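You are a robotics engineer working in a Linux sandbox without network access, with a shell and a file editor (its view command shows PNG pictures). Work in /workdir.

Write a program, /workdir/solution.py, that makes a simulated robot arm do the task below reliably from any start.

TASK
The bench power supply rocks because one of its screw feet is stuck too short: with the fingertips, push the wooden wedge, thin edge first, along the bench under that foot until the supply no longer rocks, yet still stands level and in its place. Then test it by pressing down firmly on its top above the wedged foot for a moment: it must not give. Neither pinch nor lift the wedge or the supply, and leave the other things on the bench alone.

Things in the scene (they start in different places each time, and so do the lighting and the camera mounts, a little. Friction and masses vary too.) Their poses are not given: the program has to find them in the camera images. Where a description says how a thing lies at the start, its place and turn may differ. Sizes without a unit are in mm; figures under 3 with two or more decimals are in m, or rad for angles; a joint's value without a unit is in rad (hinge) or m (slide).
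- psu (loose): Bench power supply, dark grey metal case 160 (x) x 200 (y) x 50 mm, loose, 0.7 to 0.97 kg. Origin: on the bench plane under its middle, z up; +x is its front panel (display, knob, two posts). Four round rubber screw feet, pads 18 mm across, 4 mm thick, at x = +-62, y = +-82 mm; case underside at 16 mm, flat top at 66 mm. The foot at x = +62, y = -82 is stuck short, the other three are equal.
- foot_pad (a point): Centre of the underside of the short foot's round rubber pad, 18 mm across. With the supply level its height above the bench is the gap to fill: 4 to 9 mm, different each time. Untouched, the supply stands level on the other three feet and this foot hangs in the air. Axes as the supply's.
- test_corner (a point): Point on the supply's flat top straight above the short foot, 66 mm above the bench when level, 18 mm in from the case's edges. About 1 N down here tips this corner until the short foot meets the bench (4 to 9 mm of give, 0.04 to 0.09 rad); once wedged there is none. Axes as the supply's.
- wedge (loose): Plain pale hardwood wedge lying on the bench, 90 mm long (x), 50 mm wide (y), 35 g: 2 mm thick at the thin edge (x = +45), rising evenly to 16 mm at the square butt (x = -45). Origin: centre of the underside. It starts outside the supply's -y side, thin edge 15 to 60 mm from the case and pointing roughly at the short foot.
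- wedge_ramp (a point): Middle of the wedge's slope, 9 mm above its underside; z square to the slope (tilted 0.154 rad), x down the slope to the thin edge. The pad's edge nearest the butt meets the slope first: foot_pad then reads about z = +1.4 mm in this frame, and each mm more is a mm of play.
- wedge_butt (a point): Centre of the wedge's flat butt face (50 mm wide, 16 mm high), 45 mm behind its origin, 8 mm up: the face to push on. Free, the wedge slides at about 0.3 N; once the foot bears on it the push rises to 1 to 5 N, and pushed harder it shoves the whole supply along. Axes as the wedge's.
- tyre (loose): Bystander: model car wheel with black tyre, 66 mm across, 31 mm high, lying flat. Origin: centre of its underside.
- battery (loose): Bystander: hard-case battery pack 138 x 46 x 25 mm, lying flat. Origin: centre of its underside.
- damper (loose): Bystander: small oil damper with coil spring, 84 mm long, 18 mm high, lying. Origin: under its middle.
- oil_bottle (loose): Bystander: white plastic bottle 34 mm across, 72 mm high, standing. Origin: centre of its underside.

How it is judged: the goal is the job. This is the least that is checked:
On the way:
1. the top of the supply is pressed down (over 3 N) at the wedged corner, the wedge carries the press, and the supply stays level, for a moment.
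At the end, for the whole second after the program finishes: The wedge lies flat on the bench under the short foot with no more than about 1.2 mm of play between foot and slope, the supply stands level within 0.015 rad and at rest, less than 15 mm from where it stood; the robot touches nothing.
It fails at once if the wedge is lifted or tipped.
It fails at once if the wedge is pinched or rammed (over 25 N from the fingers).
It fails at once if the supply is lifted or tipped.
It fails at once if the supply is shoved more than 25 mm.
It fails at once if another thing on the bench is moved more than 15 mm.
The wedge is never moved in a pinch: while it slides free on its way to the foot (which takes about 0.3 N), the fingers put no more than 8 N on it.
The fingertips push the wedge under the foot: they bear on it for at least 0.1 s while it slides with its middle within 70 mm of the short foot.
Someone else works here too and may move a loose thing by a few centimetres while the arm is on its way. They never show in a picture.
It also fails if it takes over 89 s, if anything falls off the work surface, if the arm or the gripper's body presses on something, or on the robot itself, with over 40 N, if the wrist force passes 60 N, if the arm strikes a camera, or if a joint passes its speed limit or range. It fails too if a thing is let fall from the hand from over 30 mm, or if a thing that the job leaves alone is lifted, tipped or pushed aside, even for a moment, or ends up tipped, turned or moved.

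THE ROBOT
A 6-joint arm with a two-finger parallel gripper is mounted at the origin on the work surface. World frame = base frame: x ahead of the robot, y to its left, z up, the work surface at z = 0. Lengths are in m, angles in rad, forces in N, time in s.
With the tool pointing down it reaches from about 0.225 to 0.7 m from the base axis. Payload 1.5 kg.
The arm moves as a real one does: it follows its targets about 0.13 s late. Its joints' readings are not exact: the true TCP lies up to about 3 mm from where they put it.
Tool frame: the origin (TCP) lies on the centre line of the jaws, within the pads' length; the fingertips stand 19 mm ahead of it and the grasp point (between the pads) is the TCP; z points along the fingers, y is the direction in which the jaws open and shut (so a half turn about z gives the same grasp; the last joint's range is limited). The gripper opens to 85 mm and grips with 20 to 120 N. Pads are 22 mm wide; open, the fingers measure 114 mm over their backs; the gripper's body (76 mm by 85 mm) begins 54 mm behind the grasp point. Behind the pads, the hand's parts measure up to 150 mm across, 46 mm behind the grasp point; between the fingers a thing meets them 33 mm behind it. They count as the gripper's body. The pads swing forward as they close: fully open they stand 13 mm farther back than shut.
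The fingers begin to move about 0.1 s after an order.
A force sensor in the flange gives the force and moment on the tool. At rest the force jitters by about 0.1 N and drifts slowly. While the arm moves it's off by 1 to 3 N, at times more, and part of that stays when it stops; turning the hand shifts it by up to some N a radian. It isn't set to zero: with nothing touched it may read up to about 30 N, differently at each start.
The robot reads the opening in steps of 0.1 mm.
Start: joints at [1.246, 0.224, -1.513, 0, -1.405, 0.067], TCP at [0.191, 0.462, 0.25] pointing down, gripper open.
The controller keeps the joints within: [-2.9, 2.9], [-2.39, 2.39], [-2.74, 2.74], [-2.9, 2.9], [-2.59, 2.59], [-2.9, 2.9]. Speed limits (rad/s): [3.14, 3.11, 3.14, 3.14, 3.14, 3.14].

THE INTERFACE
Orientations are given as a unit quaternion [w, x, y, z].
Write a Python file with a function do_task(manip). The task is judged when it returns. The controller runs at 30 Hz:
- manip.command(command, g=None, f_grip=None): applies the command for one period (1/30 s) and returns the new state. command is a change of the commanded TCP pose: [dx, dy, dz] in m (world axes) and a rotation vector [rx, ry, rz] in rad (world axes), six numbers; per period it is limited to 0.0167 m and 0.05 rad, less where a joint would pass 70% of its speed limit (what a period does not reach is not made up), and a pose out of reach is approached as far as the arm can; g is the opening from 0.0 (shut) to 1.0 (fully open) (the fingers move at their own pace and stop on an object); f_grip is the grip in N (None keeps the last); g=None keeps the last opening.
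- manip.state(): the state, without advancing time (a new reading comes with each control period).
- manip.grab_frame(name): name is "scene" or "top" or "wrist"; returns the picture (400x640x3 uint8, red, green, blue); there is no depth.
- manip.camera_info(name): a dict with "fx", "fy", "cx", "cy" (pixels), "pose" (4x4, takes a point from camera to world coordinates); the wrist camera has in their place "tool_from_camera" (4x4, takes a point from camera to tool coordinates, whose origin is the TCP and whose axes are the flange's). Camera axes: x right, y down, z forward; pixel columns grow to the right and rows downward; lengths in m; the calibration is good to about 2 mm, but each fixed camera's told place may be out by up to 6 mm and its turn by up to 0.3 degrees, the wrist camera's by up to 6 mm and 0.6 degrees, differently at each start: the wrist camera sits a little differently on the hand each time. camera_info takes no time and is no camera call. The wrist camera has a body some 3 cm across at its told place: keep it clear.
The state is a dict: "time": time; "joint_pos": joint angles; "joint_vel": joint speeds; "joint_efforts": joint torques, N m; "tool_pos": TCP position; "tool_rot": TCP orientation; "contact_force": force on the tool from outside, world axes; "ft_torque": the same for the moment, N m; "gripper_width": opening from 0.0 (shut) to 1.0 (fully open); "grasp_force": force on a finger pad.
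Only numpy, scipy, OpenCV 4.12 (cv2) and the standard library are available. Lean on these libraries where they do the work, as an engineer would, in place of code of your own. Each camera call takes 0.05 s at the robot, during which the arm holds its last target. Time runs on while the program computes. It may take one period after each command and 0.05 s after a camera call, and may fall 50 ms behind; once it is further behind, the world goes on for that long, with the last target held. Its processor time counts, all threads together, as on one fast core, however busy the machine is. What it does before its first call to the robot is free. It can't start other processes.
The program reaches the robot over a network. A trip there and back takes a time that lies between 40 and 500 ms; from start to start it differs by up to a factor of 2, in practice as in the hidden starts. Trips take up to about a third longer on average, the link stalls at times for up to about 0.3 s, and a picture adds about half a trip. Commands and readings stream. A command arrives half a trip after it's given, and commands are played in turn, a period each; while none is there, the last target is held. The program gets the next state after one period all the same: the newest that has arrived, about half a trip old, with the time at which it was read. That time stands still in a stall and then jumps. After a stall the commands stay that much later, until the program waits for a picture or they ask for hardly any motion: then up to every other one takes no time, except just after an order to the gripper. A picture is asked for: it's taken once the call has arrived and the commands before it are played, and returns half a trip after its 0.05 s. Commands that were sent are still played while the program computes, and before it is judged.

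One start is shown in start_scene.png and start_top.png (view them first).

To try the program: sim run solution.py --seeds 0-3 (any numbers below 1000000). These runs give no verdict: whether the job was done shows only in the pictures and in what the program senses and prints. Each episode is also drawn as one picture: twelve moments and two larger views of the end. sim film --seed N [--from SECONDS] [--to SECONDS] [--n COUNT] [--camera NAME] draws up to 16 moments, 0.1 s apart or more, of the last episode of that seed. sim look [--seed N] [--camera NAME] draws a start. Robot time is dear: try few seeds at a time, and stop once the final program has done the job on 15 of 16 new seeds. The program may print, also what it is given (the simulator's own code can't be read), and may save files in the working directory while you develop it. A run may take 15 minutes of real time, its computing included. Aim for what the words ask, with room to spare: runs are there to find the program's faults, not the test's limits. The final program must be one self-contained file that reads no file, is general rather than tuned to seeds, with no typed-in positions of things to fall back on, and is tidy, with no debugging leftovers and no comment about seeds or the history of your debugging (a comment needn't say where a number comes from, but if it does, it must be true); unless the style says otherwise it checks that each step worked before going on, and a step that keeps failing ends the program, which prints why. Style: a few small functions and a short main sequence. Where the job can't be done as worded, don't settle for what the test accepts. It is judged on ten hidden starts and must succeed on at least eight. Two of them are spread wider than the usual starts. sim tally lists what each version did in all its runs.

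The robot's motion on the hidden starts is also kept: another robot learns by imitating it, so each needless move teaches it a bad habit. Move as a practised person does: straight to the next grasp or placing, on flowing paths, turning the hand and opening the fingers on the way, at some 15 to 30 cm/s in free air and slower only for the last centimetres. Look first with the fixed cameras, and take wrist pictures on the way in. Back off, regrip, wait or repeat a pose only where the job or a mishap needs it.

View /workdir/start_scene.png

View /workdir/start_top.png

```bash
cd /workdir; ls -la; sim --help; sim run --help; sim look --help; sim film --help; nproc; python3 -V
```

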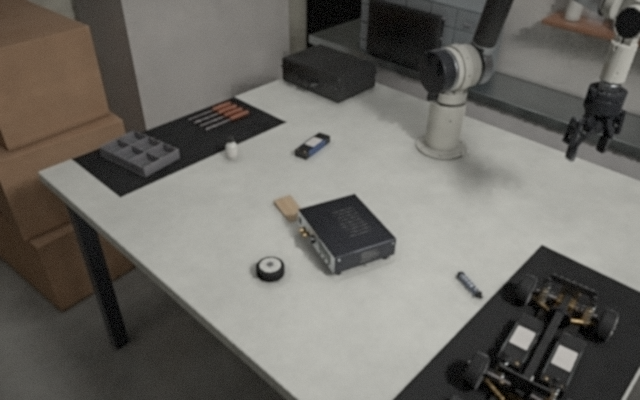

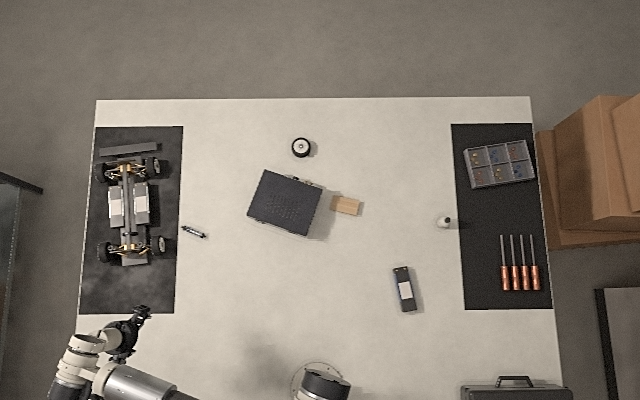

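```text
total 688
drwxr-xr-x  3 agent agent   4096 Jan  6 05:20 .
drwxr-xr-x 23 root  root    4096 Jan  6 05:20 ..
drwxr-xr-x  2 agent agent   4096 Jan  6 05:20 pics
-rw-r--r--  1 agent agent 335545 Jan  1  1970 start_scene.png
-rw-r--r--  1 agent agent 355997 Jan  1  1970 start_top.png
usage: sim [-h] {run,look,film,tally} ...

positional arguments:
  {run,look,film,tally}

options:
  -h, --help            show this help message and exit
usage: sim run [-h] [--seeds SEEDS] [--film] program

positional arguments:
  program

options:
  -h, --help     show this help message and exit
  --seeds SEEDS
  --film
usage: sim look [-h] [--seed SEED] [--camera CAMERA]

options:
  -h, --help       show this help message and exit
  --seed SEED
  --camera CAMERA
usage: sim film [-h] [--seed SEED] [--from START] [--to STOP] [--n N]
                [--camera CAMERA]

options:
  -h, --help       show this help message and exit
  --seed SEED
  --from START
  --to STOP
  --n N
  --camera CAMERA
4
Python 3.13.15
```

```bash
cd /workdir; cat > probe.py <<'E'
import numpy as np, cv2, pickle, time
def do_task(m):
    s=m.state(); print(s)
    d={'s':s}
    for n in ('top','scene','wrist'):
        d[n]=m.grab_frame(n); d[n+'_i']=m.camera_info(n); print(n,d[n+'_i'], m.state()['time'])
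    pickle.dump(d,open('data/start_%d.pkl'%int(time.time()*1000),'wb'))
E
mkdir -p data; time sim run probe.py --seeds 0-1; ls data pics; for s in 2 3 4 5 6 7; do sim look --seed $s --camera top; done; sim tally
```

```text
seed 0: ran (3.13 s)
  peaks (forces smoothed over 0.04 s; joint_speed as a share of its limit): {'wrist_N': 0.03, 'joint_speed': 0.0}
  printed:
    {'time': 0.0, 'joint_pos': array([ 1.24558275e+00,  2.24349302e-01, -1.51384086e+00,  1.19270785e-04,
           -1.40459937e+00,  6.65546627e-02]), 'joint_vel': array([ 0.00110504, -0.00050573, -0.00098883, -0.00072511, -0.00325955,
            0.00017953]), 'joint_efforts': array([ 4.44996901e-02, -2.50112725e+01,  1.69977281e+01, -6.37273751e-01,
           -1.47370485e-02,  2.31947323e-02]), 'tool_pos': array([0.19084852, 0.46188919, 0.24973371]), 'tool_rot': array([ 3.18452177e-04,  8.31216303e-01,  5.55948825e-01, -5.10073549e-04]), 'contact_force': array([  9.11374552,  17.67406295, -29.61409794]), 'ft_torque': array([ 0.42737578, -0.53920747, -0.18974872]), 'grasp_force': 0.0, 'gripper_width': 0.9999531615925058}
    top {'fx': 469.39130071201714, 'fy': 469.39130071201714, 'cx': 313.9383514899932, 'cy': 197.50774298290656, 'pose': array([[-0.02134719, -0.97713329,  0.21155336,  0.2595483 ],
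           [-0.99976956,  0.02134294, -0.00230379,  0.00494051],
           [-0.00226406, -0.21155379, -0.97736373,  1.49438855],
           [ 0.        ,  0.        ,  0.        ,  1.        ]])} 0.4083
    scene {'fx': 539.9331401592683, 'fy': 539.9331401592683, 'cx': 322.98013176286315, 'cy': 203.01982776032656, 'pose': array([[-0.67043643,  0.44441019, -0.5941503 ,  1.35468504],
           [ 0.74192004,  0.41054818, -0.53009891,  0.73442775],
           [ 0.00834596, -0.79620963, -0.60496328,  0.87743883],
           [ 0.        ,  0.        ,  0.        ,  1.        ]])} 1.0667
    wrist {'fx': 374.3812595756477, 'fy': 374.3812595756477, 'cx': 318.5173286721707, 'cy': 199.05906086282852, 'tool_from_camera': array([[ 7.91420527e-04, -9.60722584e-01, -2.77509443e-01,
             6.98535325e-02],
           [ 9.99999678e-01,  7.96196700e-04,  9.54782728e-05,
             2.16798949e-02],
           [ 1.29223970e-04, -2.77509429e-01,  9.60722905e-01,
            -1.22956204e-01],
           [ 0.00000000e+00,  0.00000000e+00,  0.00000000e+00,
             1.00000000e+00]])} 1.6167
seed 1: ran (3.27 s)
  peaks (forces smoothed over 0.04 s; joint_speed as a share of its limit): {'wrist_N': 0.03, 'joint_speed': 0.0}
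  printed:
    {'time': 0.0, 'joint_pos': array([ 1.24560381e+00,  2.24368608e-01, -1.51387024e+00,  9.83014140e-05,
           -1.40459342e+00,  6.66103847e-02]), 'joint_vel': array([-3.26803530e-04,  5.03625917e-04, -6.83438596e-04,  5.04633938e-05,
            7.24831457e-04,  1.98619084e-03]), 'joint_efforts': array([  0.05703824, -25.08709299,  17.02634537,  -0.62868699,
             0.0491566 ,   0.05391074]), 'tool_pos': array([0.19084161, 0.46188283, 0.24971272]), 'tool_rot': array([ 3.39699211e-04,  8.31224959e-01,  5.55935860e-01, -5.20684711e-04]), 'contact_force': array([  2.67545848, -16.7369445 ,  -7.63336688]), 'ft_torque': array([-0.18060359,  0.06914952, -0.20741933]), 'grasp_force': 0.0, 'gripper_width': 0.9999531615925058}
    top {'fx': 469.39130071201714, 'fy': 469.39130071201714, 'cx': 313.9383514899932, 'cy': 197.50774298290656, 'pose': array([[-0.03559441, -0.97542604,  0.21743292,  0.24204228],
           [-0.99931975,  0.03684047,  0.00167848,  0.01551306],
           [-0.00964756, -0.21722526, -0.97607382,  1.51544795],
           [ 0.        ,  0.        ,  0.        ,  1.        ]])} 0.4333
    scene {'fx': 539.9331401592683, 'fy': 539.9331401592683, 'cx': 322.98013176286315, 'cy': 203.01982776032656, 'pose': array([[-0.65430008,  0.44826276, -0.60905821,  1.35747847],
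           [ 0.75620513,  0.39498539, -0.52167073,  0.71301398],
           [ 0.00672353, -0.80190214, -0.59741757,  0.83906426],
           [ 0.        ,  0.        ,  0.        ,  1.        ]])} 1.125
    wrist {'fx': 374.3812595756477, 'fy': 374.3812595756477, 'cx': 318.5173286721707, 'cy': 199.05906086282852, 'tool_from_camera': array([[ 7.91420527e-04, -9.60722584e-01, -2.77509443e-01,
             6.98539739e-02],
           [ 9.99999678e-01,  7.96196700e-04,  9.54782728e-05,
             2.16759939e-02],
           [ 1.29223970e-04, -2.77509429e-01,  9.60722905e-01,
            -1.22957576e-01],
           [ 0.00000000e+00,  0.00000000e+00,  0.00000000e+00,
             1.00000000e+00]])} 1.7667
2 run
data:
start_1799212869118.pkl
start_1799212869285.pkl

pics:
picture: /workdir/pics/look_1.png
picture: /workdir/pics/look_2.png
picture: /workdir/pics/look_3.png
picture: /workdir/pics/look_4.png
picture: /workdir/pics/look_5.png
picture: /workdir/pics/look_6.png
version 1, probe.py: 2 runs, on seeds 0-1; peak wrist force 0 N, highest fall 0 mm, largest shift of a thing to be left alone 0 mm
The program as it stands hasn't run.

real	0m4.752s
user	0m0.030s
sys	0m0.000s
```

```bash
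cd /workdir; python3 -c "
import cv2,numpy as np,pickle,glob
ims=[cv2.imread(f'pics/look_{i}.png') for i in range(1,7)]
print(ims[0].shape)
cv2.imwrite('m.png',np.vstack([np.hstack(ims[i:i+2]) for i in (0,2,4)]))
r=[]
for f in sorted(glob.glob('data/*.pkl')):
  d=pickle.load(open(f,'rb')); r.append(np.hstack([d[n][...,::-1] for n in ('top','scene','wrist')]))
cv2.imwrite('m2.png',np.vstack(r))
"
```

View /workdir/m.png

View /workdir/m2.png

```text
(400, 640, 3)
```

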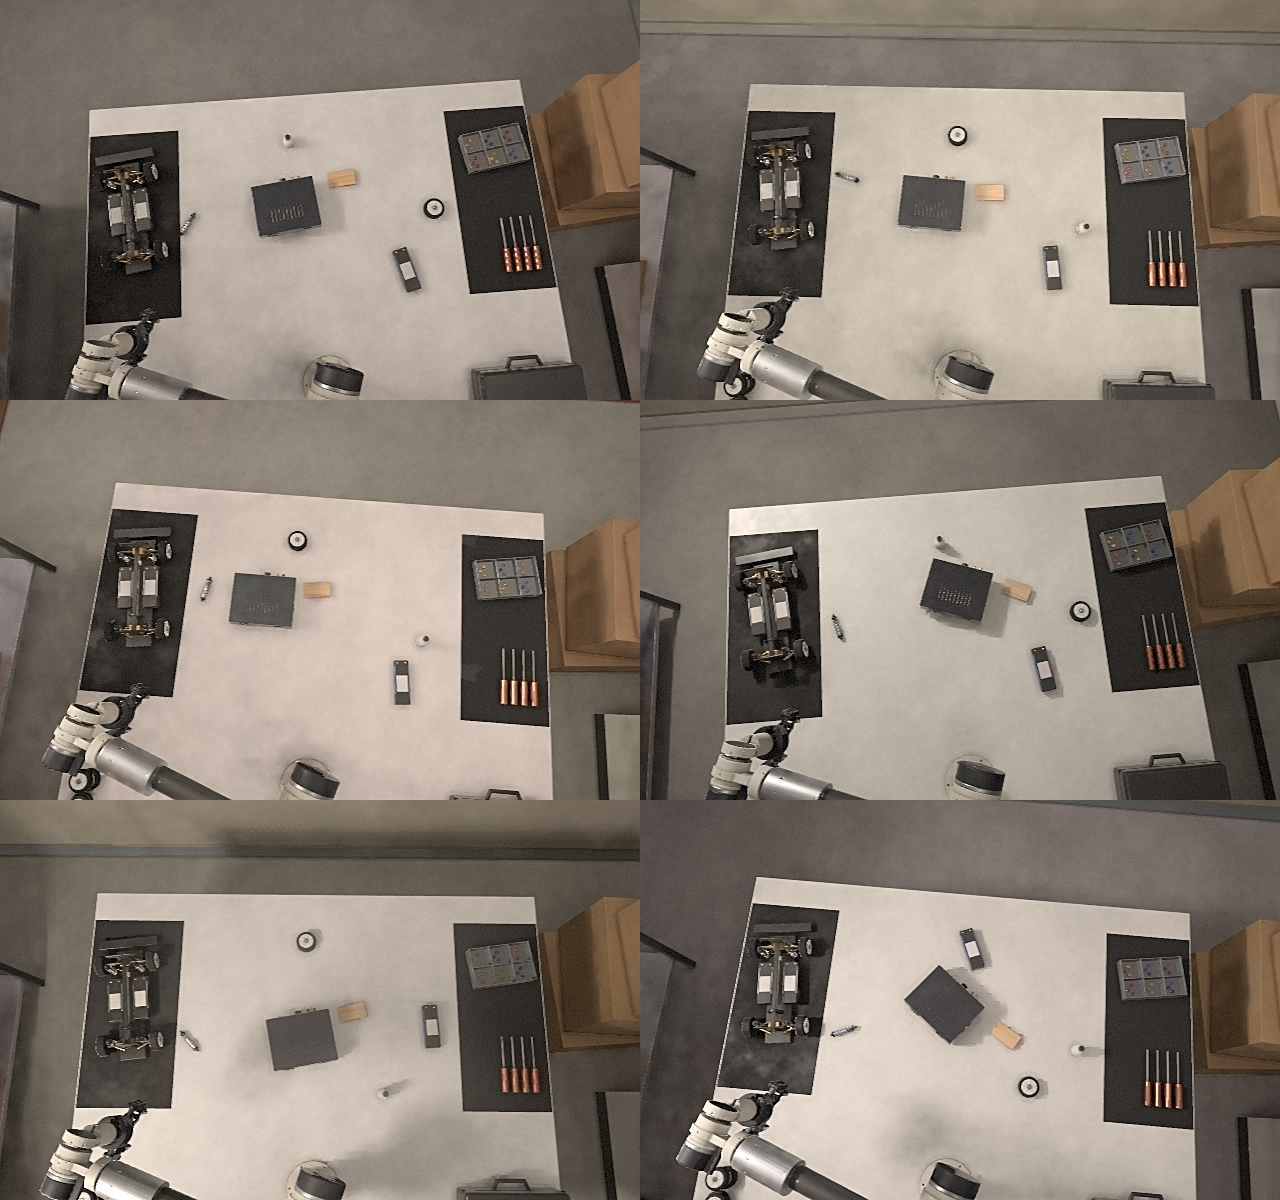

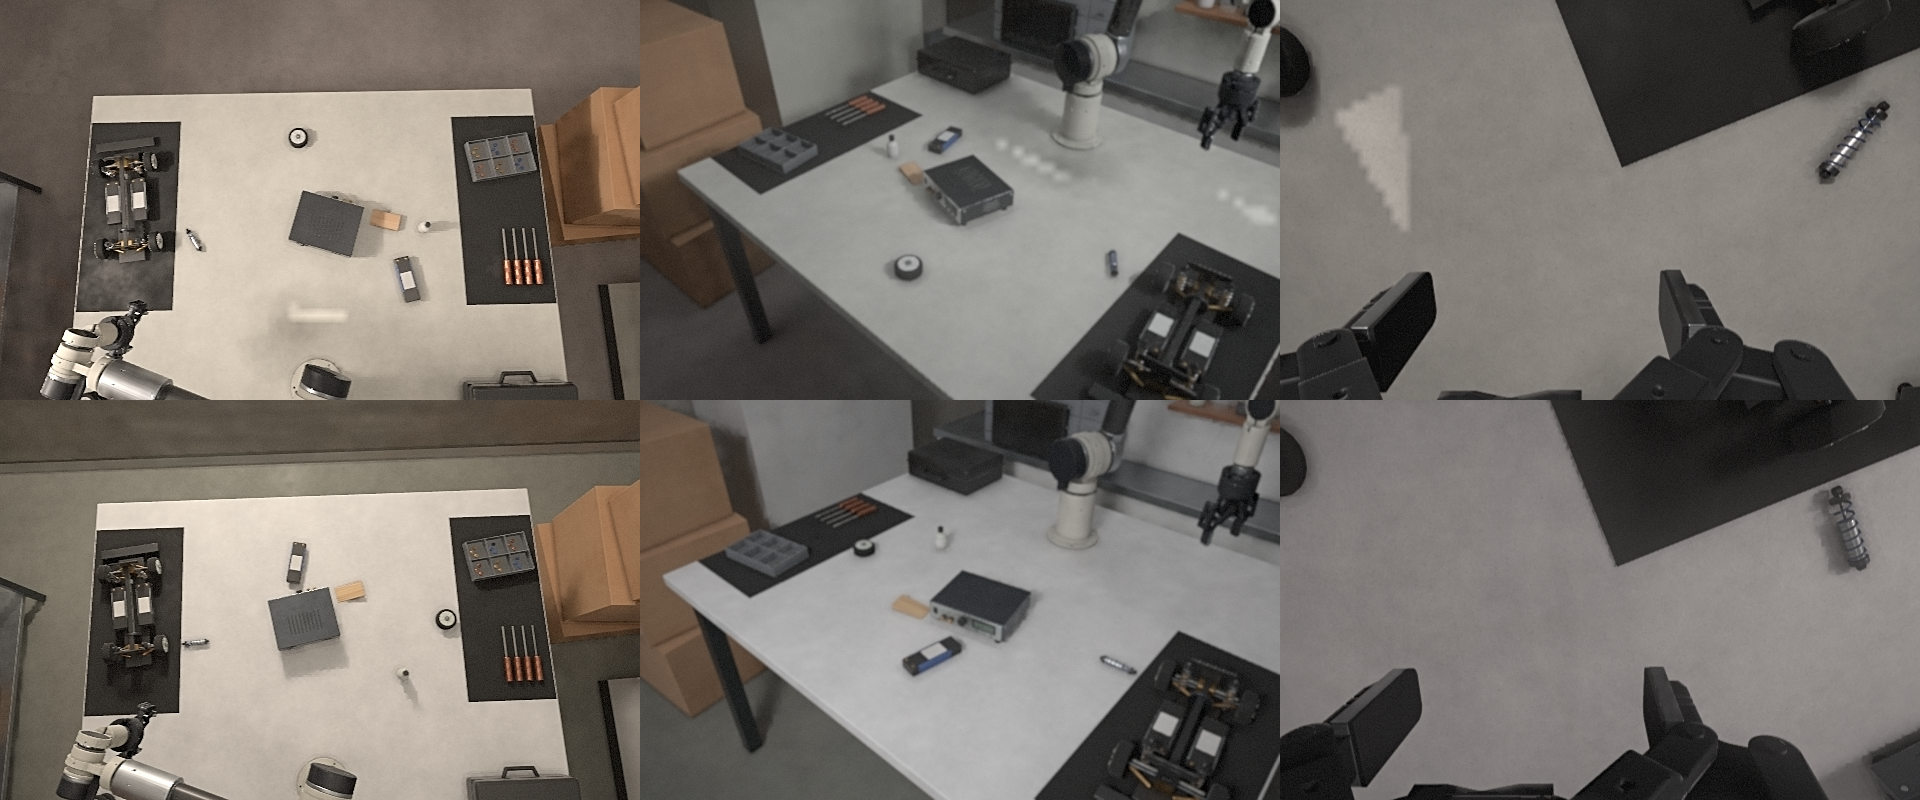

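```bash
cd /workdir; cat > t1.py <<'E'
import cv2,numpy as np,pickle,glob
ims=[cv2.imread(f'pics/look_{i}.png') for i in range(1,7)]+[pickle.load(open(f,'rb'))['top'][...,::-1] for f in sorted(glob.glob('data/start*.pkl'))]
out=[]
for im in ims:
    c=np.ascontiguousarray(im[120:280,230:440]); f=cv2.GaussianBlur(c.astype(np.float32),(0,0),0.8)
    w=(f[...,2]-f[...,0])/(f[...,2]+f[...,0]+30)
    g=f.mean(2)
    print(np.median(w),np.percentile(w,99.5),np.median(g),np.percentile(g,[2,5]))
    out.append(np.vstack([cv2.resize(c,None,fx=2,fy=2,interpolation=cv2.INTER_CUBIC),cv2.cvtColor(cv2.resize(np.clip(w*900,0,255).astype(np.uint8),None,fx=2,fy=2),8)]))
cv2.imwrite('m.png',np.vstack([np.hstack(out[:4]),np.hstack(out[4:])]))
E
python3 t1.py
```

View /workdir/m.png

```text
0.06138771 0.23383555 182.8891 [58.51267265 60.98976974]
0.069994256 0.19734518 195.21365 [78.15657791 81.06322823]
0.071977936 0.21166211 198.4636 [80.21477295 83.67994652]
0.056209497 0.18944903 179.83539 [52.93830833 55.52656059]
0.06282528 0.19368578 177.51627 [77.30339172 79.52607193]
0.057768013 0.20604828 197.04373 [68.50132538 70.69590607]
0.07064532 0.21042062 193.89719 [77.94122223 80.77282982]
0.058508337 0.21718408 198.79434 [86.15178146 91.42749786]
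```

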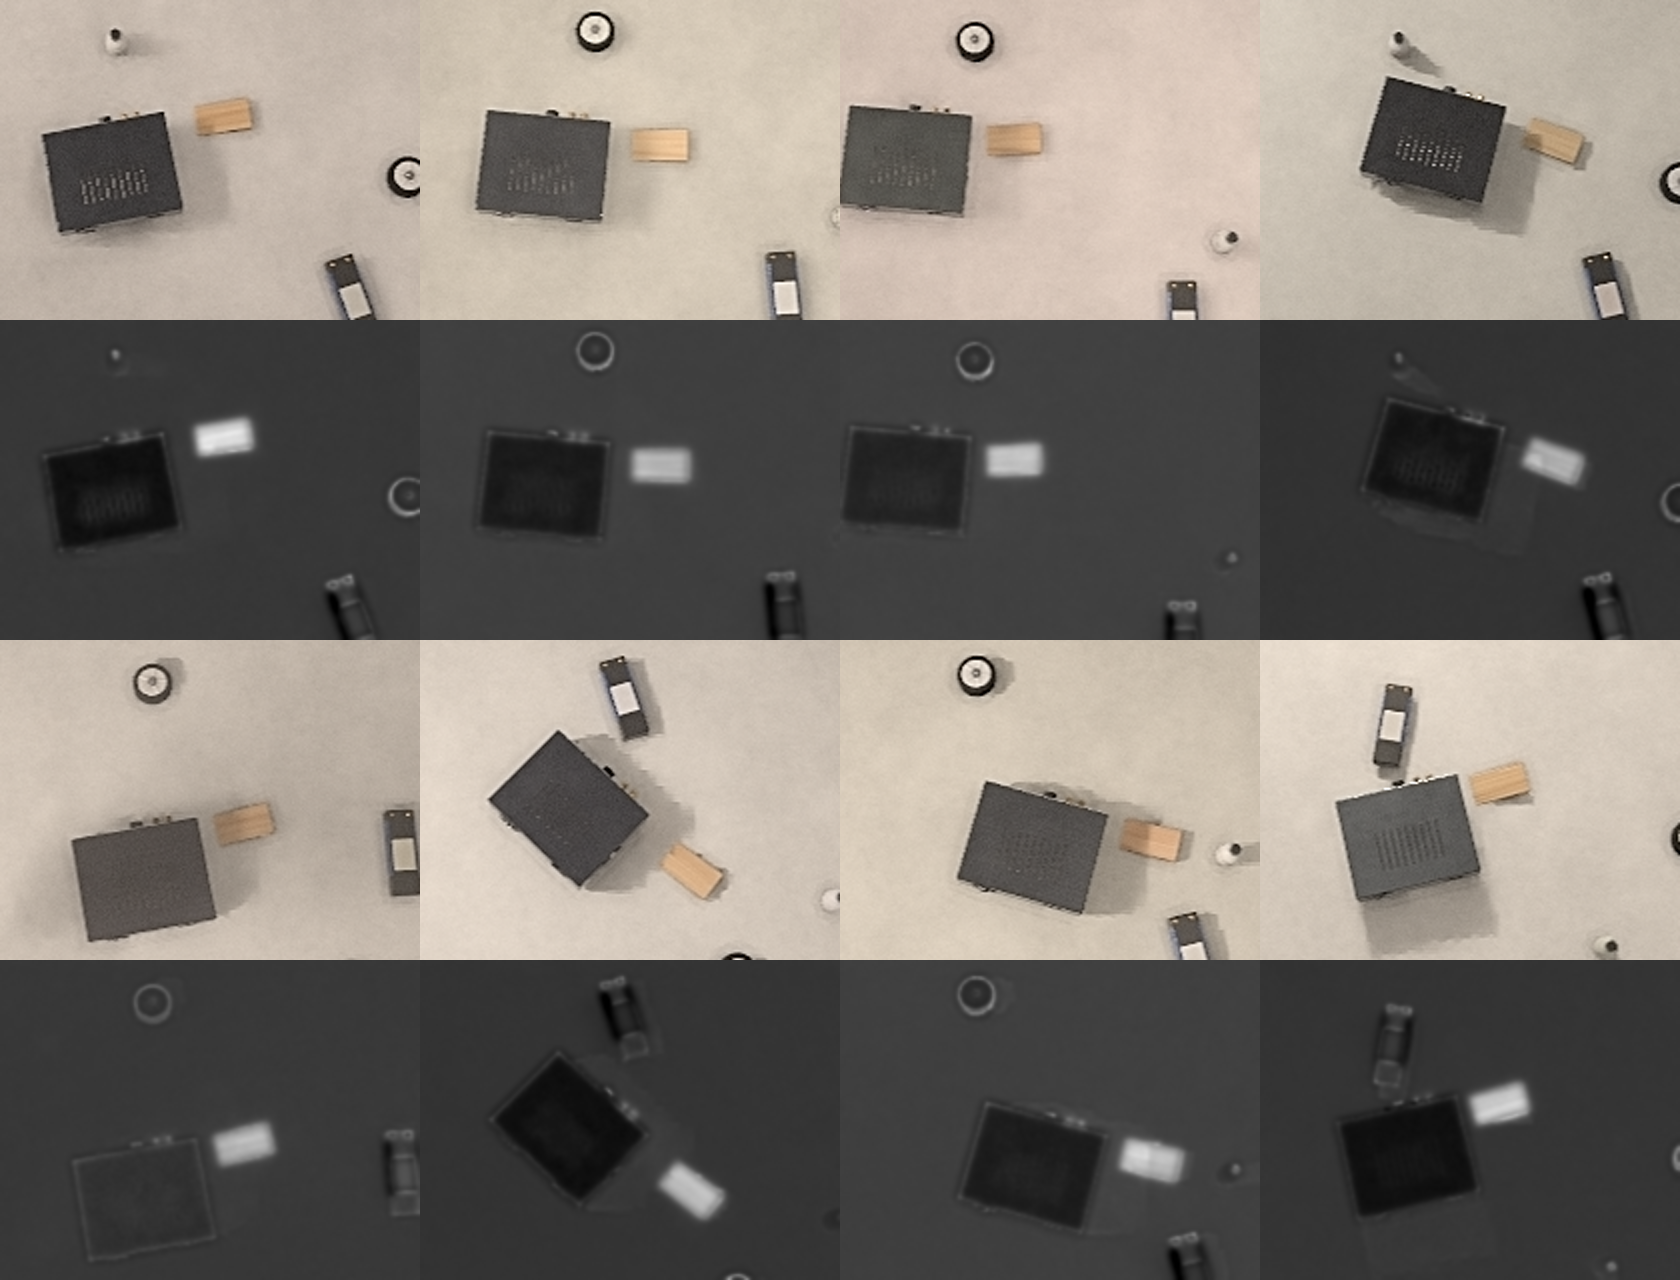

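```bash
cd /workdir; cat > dev1.py <<'E'
import numpy as np, cv2, pickle, time
from scipy.spatial.transform import Rotation as Rot
DT=1/30
def down(yaw): return Rot.from_euler('z',yaw)*Rot.from_euler('x',np.pi)
def rot_of(s): return Rot.from_quat(np.roll(s['tool_rot'],-1))
def unit(a): return np.array([np.cos(a),np.sin(a)])
def onplane(info,px,z):
    T=info['pose']; d=np.c_[(px[:,0]-info['cx'])/info['fx'],(px[:,1]-info['cy'])/info['fy'],np.ones(len(px))]@T[:3,:3].T
    return (T[:3,3]+d*((z-T[2,3])/d[:,2:]))[:,:2]
def rects(mask,info,z,size):
    out=[]
    for c in cv2.findContours(mask.astype(np.uint8),cv2.RETR_LIST,cv2.CHAIN_APPROX_NONE)[0]:
        if len(c)<30: continue
        p=onplane(info,c[:,0].astype(float),z)
        (x,y),(a,b),t=cv2.minAreaRect((p*1000).astype(np.float32))
        if a<b: a,b,t=b,a,t+90
        out.append((abs(a-size[0])+abs(b-size[1]),x/1000,y/1000,np.radians(t),a,b))
    return sorted(out)
def coarse(im,info):
    f=cv2.GaussianBlur(im.astype(np.float32),(0,0),0.8)
    w=(f[...,0]-f[...,2])/(f[...,2]+f[...,0]+30); g=f.mean(2)
    roi=(slice(130,280),slice(220,420))
    dark=cv2.morphologyEx((g<0.62*np.median(g[roi])).astype(np.uint8),cv2.MORPH_OPEN,np.ones((7,7)))
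    P=rects(dark,info,0.066,(200,160))[0]
    W=rects(w>np.median(w[roi])+0.06,info,0.009,(90,50))[0]
    print(P,W)
    d=np.array(P[1:3])-W[1:3]
    py=P[3] if unit(P[3])@d>0 else P[3]+np.pi
    wy=W[3] if unit(W[3])@d>0 else W[3]+np.pi
    return np.array([*P[1:3],py-np.pi/2]),np.array([*W[1:3],wy])
class Arm:
    def __init__(s,m):
        s.m=m; st=m.state(); s.p=np.array(st['tool_pos']); s.R=rot_of(st); s.log=[]; s.tag=''
    def step(s,p,R,g=None):
        st=s.m.command(np.r_[p-s.p,(R*s.R.inv()).as_rotvec()],g=g); s.p=np.array(p); s.R=R
        s.log.append((s.tag,s.p.copy(),st)); return st
    def move(s,pts,R,v,g=None):
        from scipy.interpolate import BPoly
        c=BPoly(np.array([s.p,*pts])[:,None],[0,1])(np.linspace(0,1,200))
        L=np.r_[0,np.cumsum(np.linalg.norm(np.diff(c,axis=0),axis=1))]
        R0=s.R; rv=(R*R0.inv()).as_rotvec()
        n=int(max(L[-1]/v+0.4,np.linalg.norm(rv)/0.8)/DT)
        t=(np.arange(n)+.5)*DT; ramp=min(0.4,n*DT/2)
        w=np.sin(np.pi/2*np.clip(np.minimum(t,n*DT-t)/ramp,0,1))**2
        for u in np.cumsum(w)/w.sum():
            s.step(np.array([np.interp(u*L[-1],L,c[:,k]) for k in range(3)]),Rot.from_rotvec(rv*u)*R0,g)
def do_task(m):
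    a=Arm(m); D={'pics':[]}
    def pic(n):
        im=m.grab_frame(n); D['pics'].append((n,im,m.camera_info(n),m.state(),a.p.copy())); return im
    im=pic('top'); P,W=coarse(im,m.camera_info('top')); D['P']=P; D['W']=W; print(P,W)
    u=unit(W[2]); R=down(W[2])
    a.tag='fly'; a.move([np.r_[W[:2]+0.02*u,0.15]],R,0.28,g=0.25)
    pic('wrist'); pic('wrist'); pic('top')
    a.tag='b'; a.move([np.r_[W[:2]-0.03*u,0.10]],R,0.2); pic('wrist')
    a.move([np.r_[W[:2]-0.07*u,0.06]],R,0.2); pic('wrist');pic('top')
    a.tag='slow'
    for v in (0.006,0,0.012,0,0.03,0,-0.02,0):
        for i in range(45 if v else 30): a.step(a.p+np.r_[u*v*DT*(.5 if abs(v)>.015 else 1),0],R)
    D['log']=a.log
    pickle.dump(D,open('data/d1_%d.pkl'%int(time.time()*1000),'wb'))
E
sim run dev1.py --seeds 0-3; ls data pics
```

```text
seed 0: ran (20.37 s, 0.11 s of it while the program computed)
  peaks (forces smoothed over 0.04 s; joint_speed as a share of its limit): {'wrist_N': 1.47, 'joint_speed': 0.25}
  printed:
    (15.71002197265625, 0.4905951232910156, -0.03571112060546875, np.float64(1.2876566297067786), 200.0950469970703, 175.61497497558594) (17.937301635742188, 0.5038426818847657, -0.22592689514160155, np.float64(1.348749411955142), 98.42076873779297, 59.51653289794922)
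    [ 0.49059512 -0.03571112 -0.2831397 ] [ 0.50384268 -0.2259269   1.34874941]
seed 1: ran (20.35 s, 0.07 s of it while the program computed)
  peaks (forces smoothed over 0.04 s; joint_speed as a share of its limit): {'wrist_N': 1.07, 'joint_speed': 0.28}
  printed:
    (17.766204833984375, 0.4930152587890625, 0.05117264556884766, np.float64(1.7659392392886142), 197.42739868164062, 175.193603515625) (15.468421936035156, 0.5920267333984375, -0.10019425201416016, np.float64(1.8184371851062078), 96.29710388183594, 59.17131805419922)
    [0.49301526 0.05117265 0.19514291] [ 0.59202673 -0.10019425  1.81843719]
seed 2: ran (19.66 s, 0.07 s of it while the program computed)
  peaks (forces smoothed over 0.04 s; joint_speed as a share of its limit): {'wrist_N': 1.09, 'joint_speed': 0.25}
  printed:
    (17.246292114257812, 0.5510654296875, 0.0943244857788086, np.float64(1.681500687581912), 199.6239776611328, 176.87026977539062) (17.076492309570312, 0.6447213745117187, -0.09411686706542968, np.float64(1.6390315905735546), 98.81393432617188, 58.26255798339844)
    [0.55106543 0.09432449 0.11070436] [ 0.64472137 -0.09411687  1.63903159]
seed 3: ran (19.76 s, 0.07 s of it while the program computed)
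  peaks (forces smoothed over 0.04 s; joint_speed as a share of its limit): {'wrist_N': 1.17, 'joint_speed': 0.26}
  printed:
    (7.0373077392578125, 0.530592529296875, 0.09756200408935548, np.float64(1.5000739535189704), 197.70999145507812, 164.74729919433594) (6.405189514160156, 0.5816746215820312, -0.09137146759033203, np.float64(1.5931412678320163), 92.6563720703125, 53.748817443847656)
    [ 0.53059253  0.097562   -0.07072237] [ 0.58167462 -0.09137147  1.59314127]
seed 0 drawn, picture: /workdir/pics/film_6_0.png
seed 1 drawn, picture: /workdir/pics/film_6_1.png
seed 2 drawn, picture: /workdir/pics/film_6_2.png
seed 3 drawn, picture: /workdir/pics/film_6_3.png
4 run
data:
d1_1799213042101.pkl
d1_1799213042561.pkl
d1_1799213042822.pkl
d1_1799213043743.pkl
start_1799212869118.pkl
start_1799212869285.pkl

pics:
film_6_0.png
film_6_1.png
film_6_2.png
film_6_3.png
look_1.png
look_2.png
look_3.png
look_4.png
look_5.png
look_6.png
```

```bash
cd /workdir; python3 -c "
import matplotlib" ; cat > v1.py <<'E'
import cv2,numpy as np,pickle,glob
r=[];t=[]
for f in sorted(glob.glob('data/d1*.pkl')):
  d=pickle.load(open(f,'rb')); p=d['pics']; print(f,d['P'])
  for n,im,i,s,c in p: print(n,s['time'],((s['tool_pos']-c)*1000).round(2))
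  r.append(np.hstack([p[k][1][...,::-1] for k in (1,4,5)]))
  t.append(np.hstack([p[k][1][100:300,200:480,::-1] for k in (0,3,6)]))
cv2.imwrite('m.png',np.vstack(r));cv2.imwrite('m2.png',np.vstack(t))
E
python3 v1.py
```

View /workdir/m.png

View /workdir/m2.png

```text
data/d1_1799213042101.pkl [ 0.53059253  0.097562   -0.07072237]
top 0.3833 [-0.01 -0.    0.  ]
wrist 3.8417 [-0.07  0.58  1.88]
wrist 4.3583 [0.1  0.14 0.64]
top 5.0083 [0.1  0.1  0.57]
wrist 6.3333 [0.26 0.19 0.62]
wrist 7.5833 [-0.44  0.27 -0.06]
top 8.075 [-0.06  0.18  0.23]
data/d1_1799213042561.pkl [ 0.49059512 -0.03571112 -0.2831397 ]
top 0.4083 [-0.02 -0.01 -0.01]
wrist 4.25 [-0.01  0.63  1.67]
wrist 4.8583 [0.08 0.21 0.57]
top 5.4583 [0.1  0.18 0.58]
wrist 6.8667 [0.31 0.17 0.62]
wrist 8.1083 [-0.52  0.5  -0.12]
top 8.6833 [-0.03  0.27  0.24]
data/d1_1799213042822.pkl [0.49301526 0.05117265 0.19514291]
top 0.4333 [ 0.01 -0.02 -0.  ]
wrist 3.9833 [-0.25  0.47  1.75]
wrist 4.65 [0.08 0.06 0.59]
top 5.225 [0.1  0.06 0.58]
wrist 6.6833 [-0.02  0.26  0.29]
wrist 8.0333 [-0.06  0.2   0.16]
top 8.6583 [-0.07 -0.04  0.19]
data/d1_1799213043743.pkl [0.55106543 0.09432449 0.11070436]
top 0.3583 [0.02 0.   0.01]
wrist 3.9167 [0.03 0.57 2.28]
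wrist 4.3917 [0.1  0.17 0.65]
top 5.0167 [0.13 0.09 0.58]
wrist 6.275 [0.19 0.1  0.62]
wrist 7.5 [-0.31  0.22 -0.01]
top 8.0417 [-0.02  0.19  0.21]
Traceback (most recent call last):
  File "<string>", line 2, in <module>
    import matplotlib
ModuleNotFoundError: No module named 'matplotlib'
```

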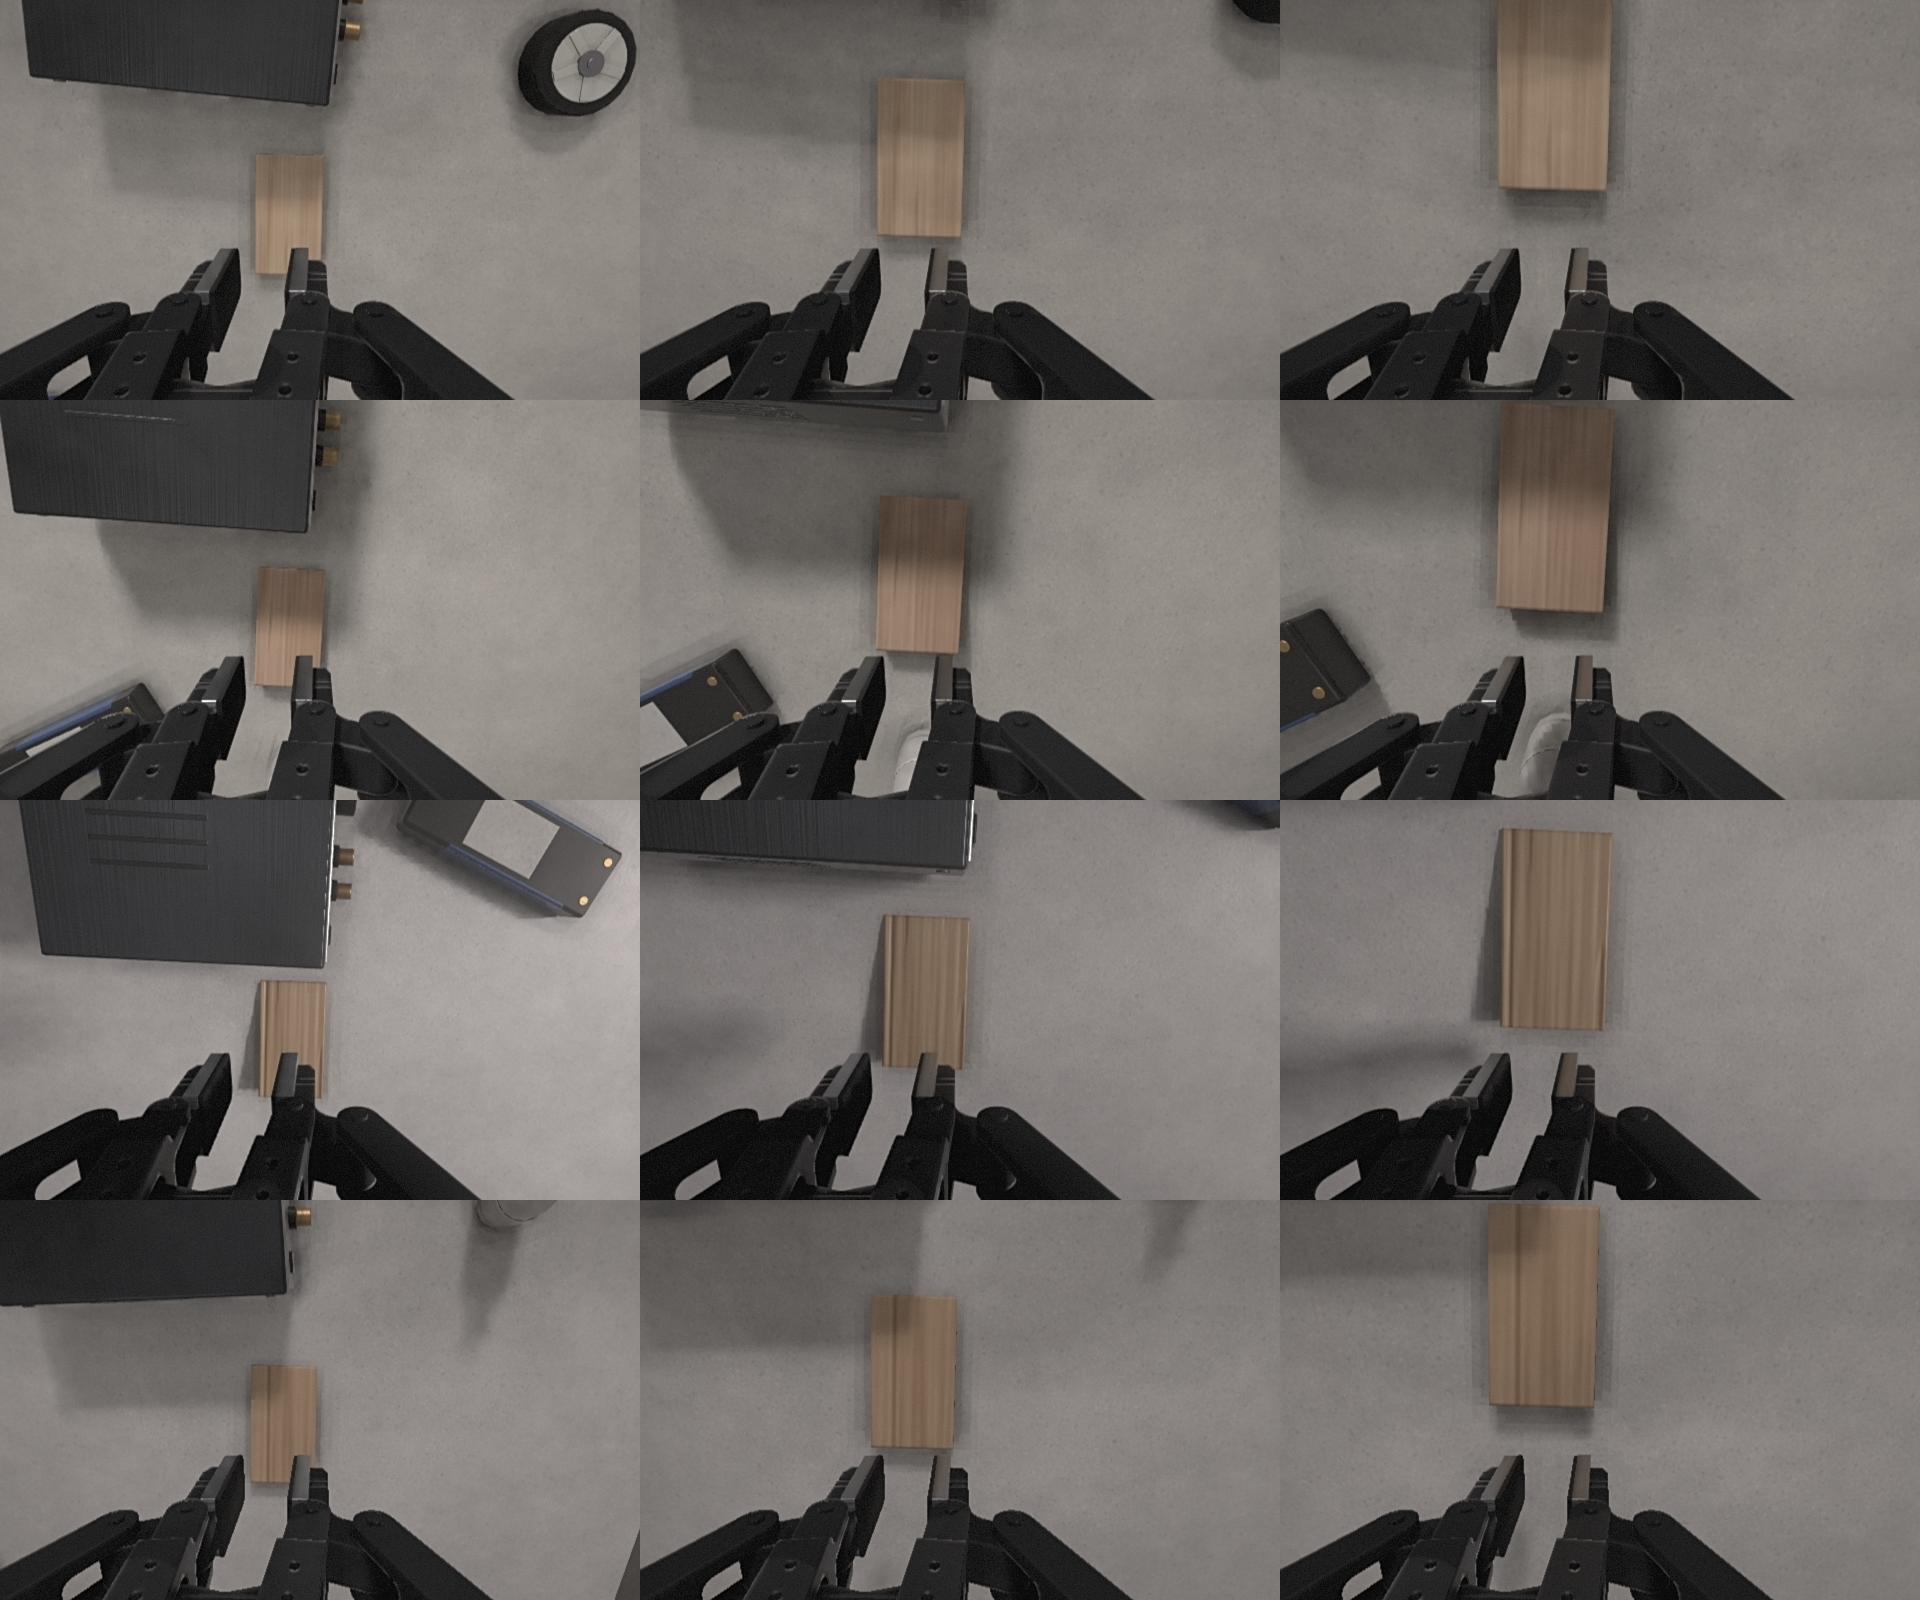

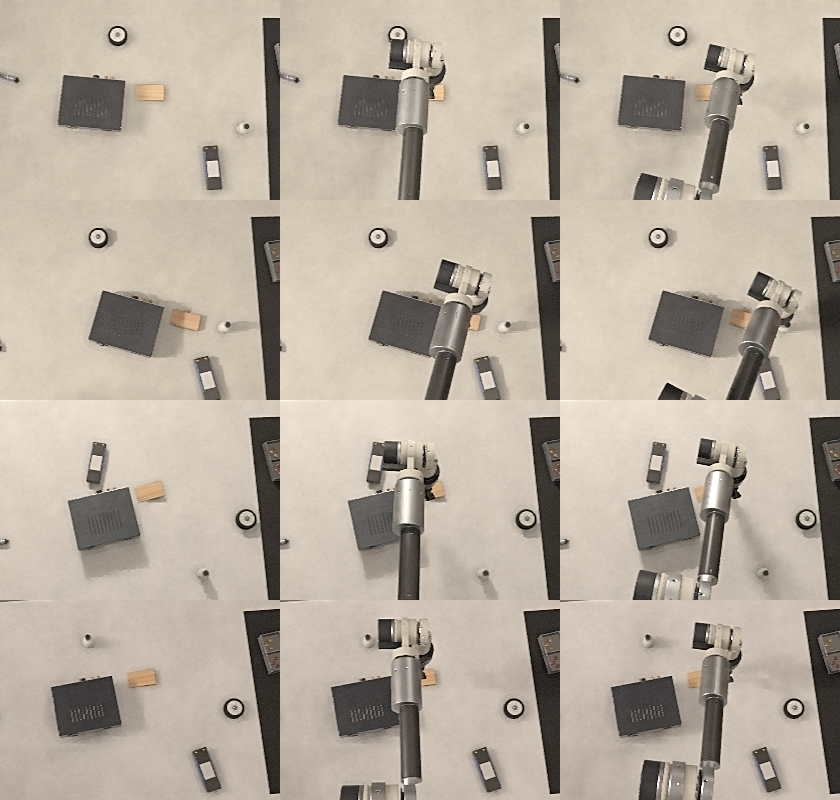

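```bash
cd /workdir; cat > plot.py <<'E'
import cv2,numpy as np
def plot(t,ys,W=900,H=260,title='',lim=None,marks=()):
    im=np.full((H,W,3),255,np.uint8); t=np.asarray(t)
    lo,hi=lim or (min(np.min(y) for y in ys),max(np.max(y) for y in ys))
    X=lambda x:50+(np.asarray(x)-t[0])/(t[-1]-t[0])*(W-60); Y=lambda y:H-20-(np.asarray(y)-lo)/(hi-lo+1e-9)*(H-35)
    st=[s for s in (.1,.2,.5,1,2,5,10,20,50,100) if (hi-lo)/s<12][0]
    for y in np.arange(np.ceil(lo/st)*st,hi,st):
        cv2.line(im,(50,int(Y(y))),(W,int(Y(y))),(220,220,220)); cv2.putText(im,'%.1f'%y,(2,int(Y(y))+4),0,.4,(0,0,0))
    for x in np.arange(np.ceil(t[0]),t[-1]):
        cv2.line(im,(int(X(x)),0),(int(X(x)),H-20),(235,235,235)); cv2.putText(im,'%d'%x,(int(X(x))-4,H-5),0,.4,(0,0,0))
    for x,s in marks:
        cv2.line(im,(int(X(x)),0),(int(X(x)),H-20),(120,120,120)); cv2.putText(im,s,(int(X(x))+2,26),0,.35,(0,0,0))
    for y,c in zip(ys,[(0,0,220),(0,160,0),(220,0,0),(0,0,0),(200,0,200),(0,160,220)]):
        cv2.polylines(im,[np.c_[X(t),np.clip(Y(y),-5,H+5)].astype(np.int32)],False,c,1,cv2.LINE_AA)
    cv2.putText(im,title,(60,12),0,.45,(0,0,0)); return im
E
cat > v2.py <<'E'
import cv2,numpy as np,pickle,glob
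from plot import plot
r=[]
for f in sorted(glob.glob('data/d1*.pkl')):
  d=pickle.load(open(f,'rb')); L=d['log']; a=d['W'][2]
  M=np.array([[np.cos(a),np.sin(a),0],[-np.sin(a),np.cos(a),0],[0,0,1]])
  t=np.array([l[2]['time'] for l in L]); F=np.array([l[2]['contact_force'] for l in L])@M.T
  P=np.array([l[2]['tool_pos'] for l in L])@M.T; C=np.array([l[1] for l in L])@M.T
  k=[l[0] for l in L].index('slow'); F-=F[k]
  print(L[-1][2]['gripper_width'],np.diff(t[k:]).round(3)[:40])
  r.append(np.hstack([plot(t,[*F.T]),plot(t[k:],[*F[k:].T,(P-C)[k:,0]*300,(P-C)[k:,2]*1000],lim=(-3,3))]))
cv2.imwrite('m.png',np.vstack(r))
E
python3 v2.py
```

View /workdir/m.png

```text
0.24955503512880559 [0.033 0.033 0.033 0.033 0.117 0.025 0.017 0.033 0.033 0.033 0.067 0.033
 0.033 0.042 0.033 0.033 0.033 0.025 0.033 0.033 0.033 0.017 0.    0.
 0.033 0.033 0.033 0.033 0.125 0.017 0.017 0.033 0.033 0.033 0.05  0.033
 0.033 0.033 0.025 0.033]
0.24955503512880559 [0.033 0.033 0.033 0.025 0.033 0.033 0.033 0.025 0.025 0.033 0.033 0.033
 0.042 0.033 0.033 0.033 0.033 0.033 0.033 0.033 0.033 0.008 0.008 0.033
 0.033 0.033 0.033 0.083 0.033 0.042 0.033 0.033 0.033 0.033 0.017 0.033
 0.033 0.033 0.033 0.042]
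0.24955503512880559 [0.05  0.033 0.033 0.033 0.042 0.033 0.033 0.033 0.033 0.017 0.025 0.033
 0.033 0.033 0.042 0.033 0.033 0.033 0.033 0.042 0.033 0.033 0.033 0.033
 0.008 0.033 0.033 0.033 0.033 0.042 0.033 0.033 0.033 0.033 0.042 0.033
 0.033 0.033 0.033 0.017]
0.24955503512880559 [0.033 0.033 0.033 0.033 0.033 0.025 0.033 0.033 0.033 0.017 0.033 0.033
 0.033 0.05  0.033 0.033 0.033 0.033 0.033 0.033 0.033 0.017 0.    0.025
 0.033 0.033 0.033 0.042 0.033 0.033 0.033 0.092 0.033 0.025 0.033 0.033
 0.033 0.05  0.033 0.033]
```

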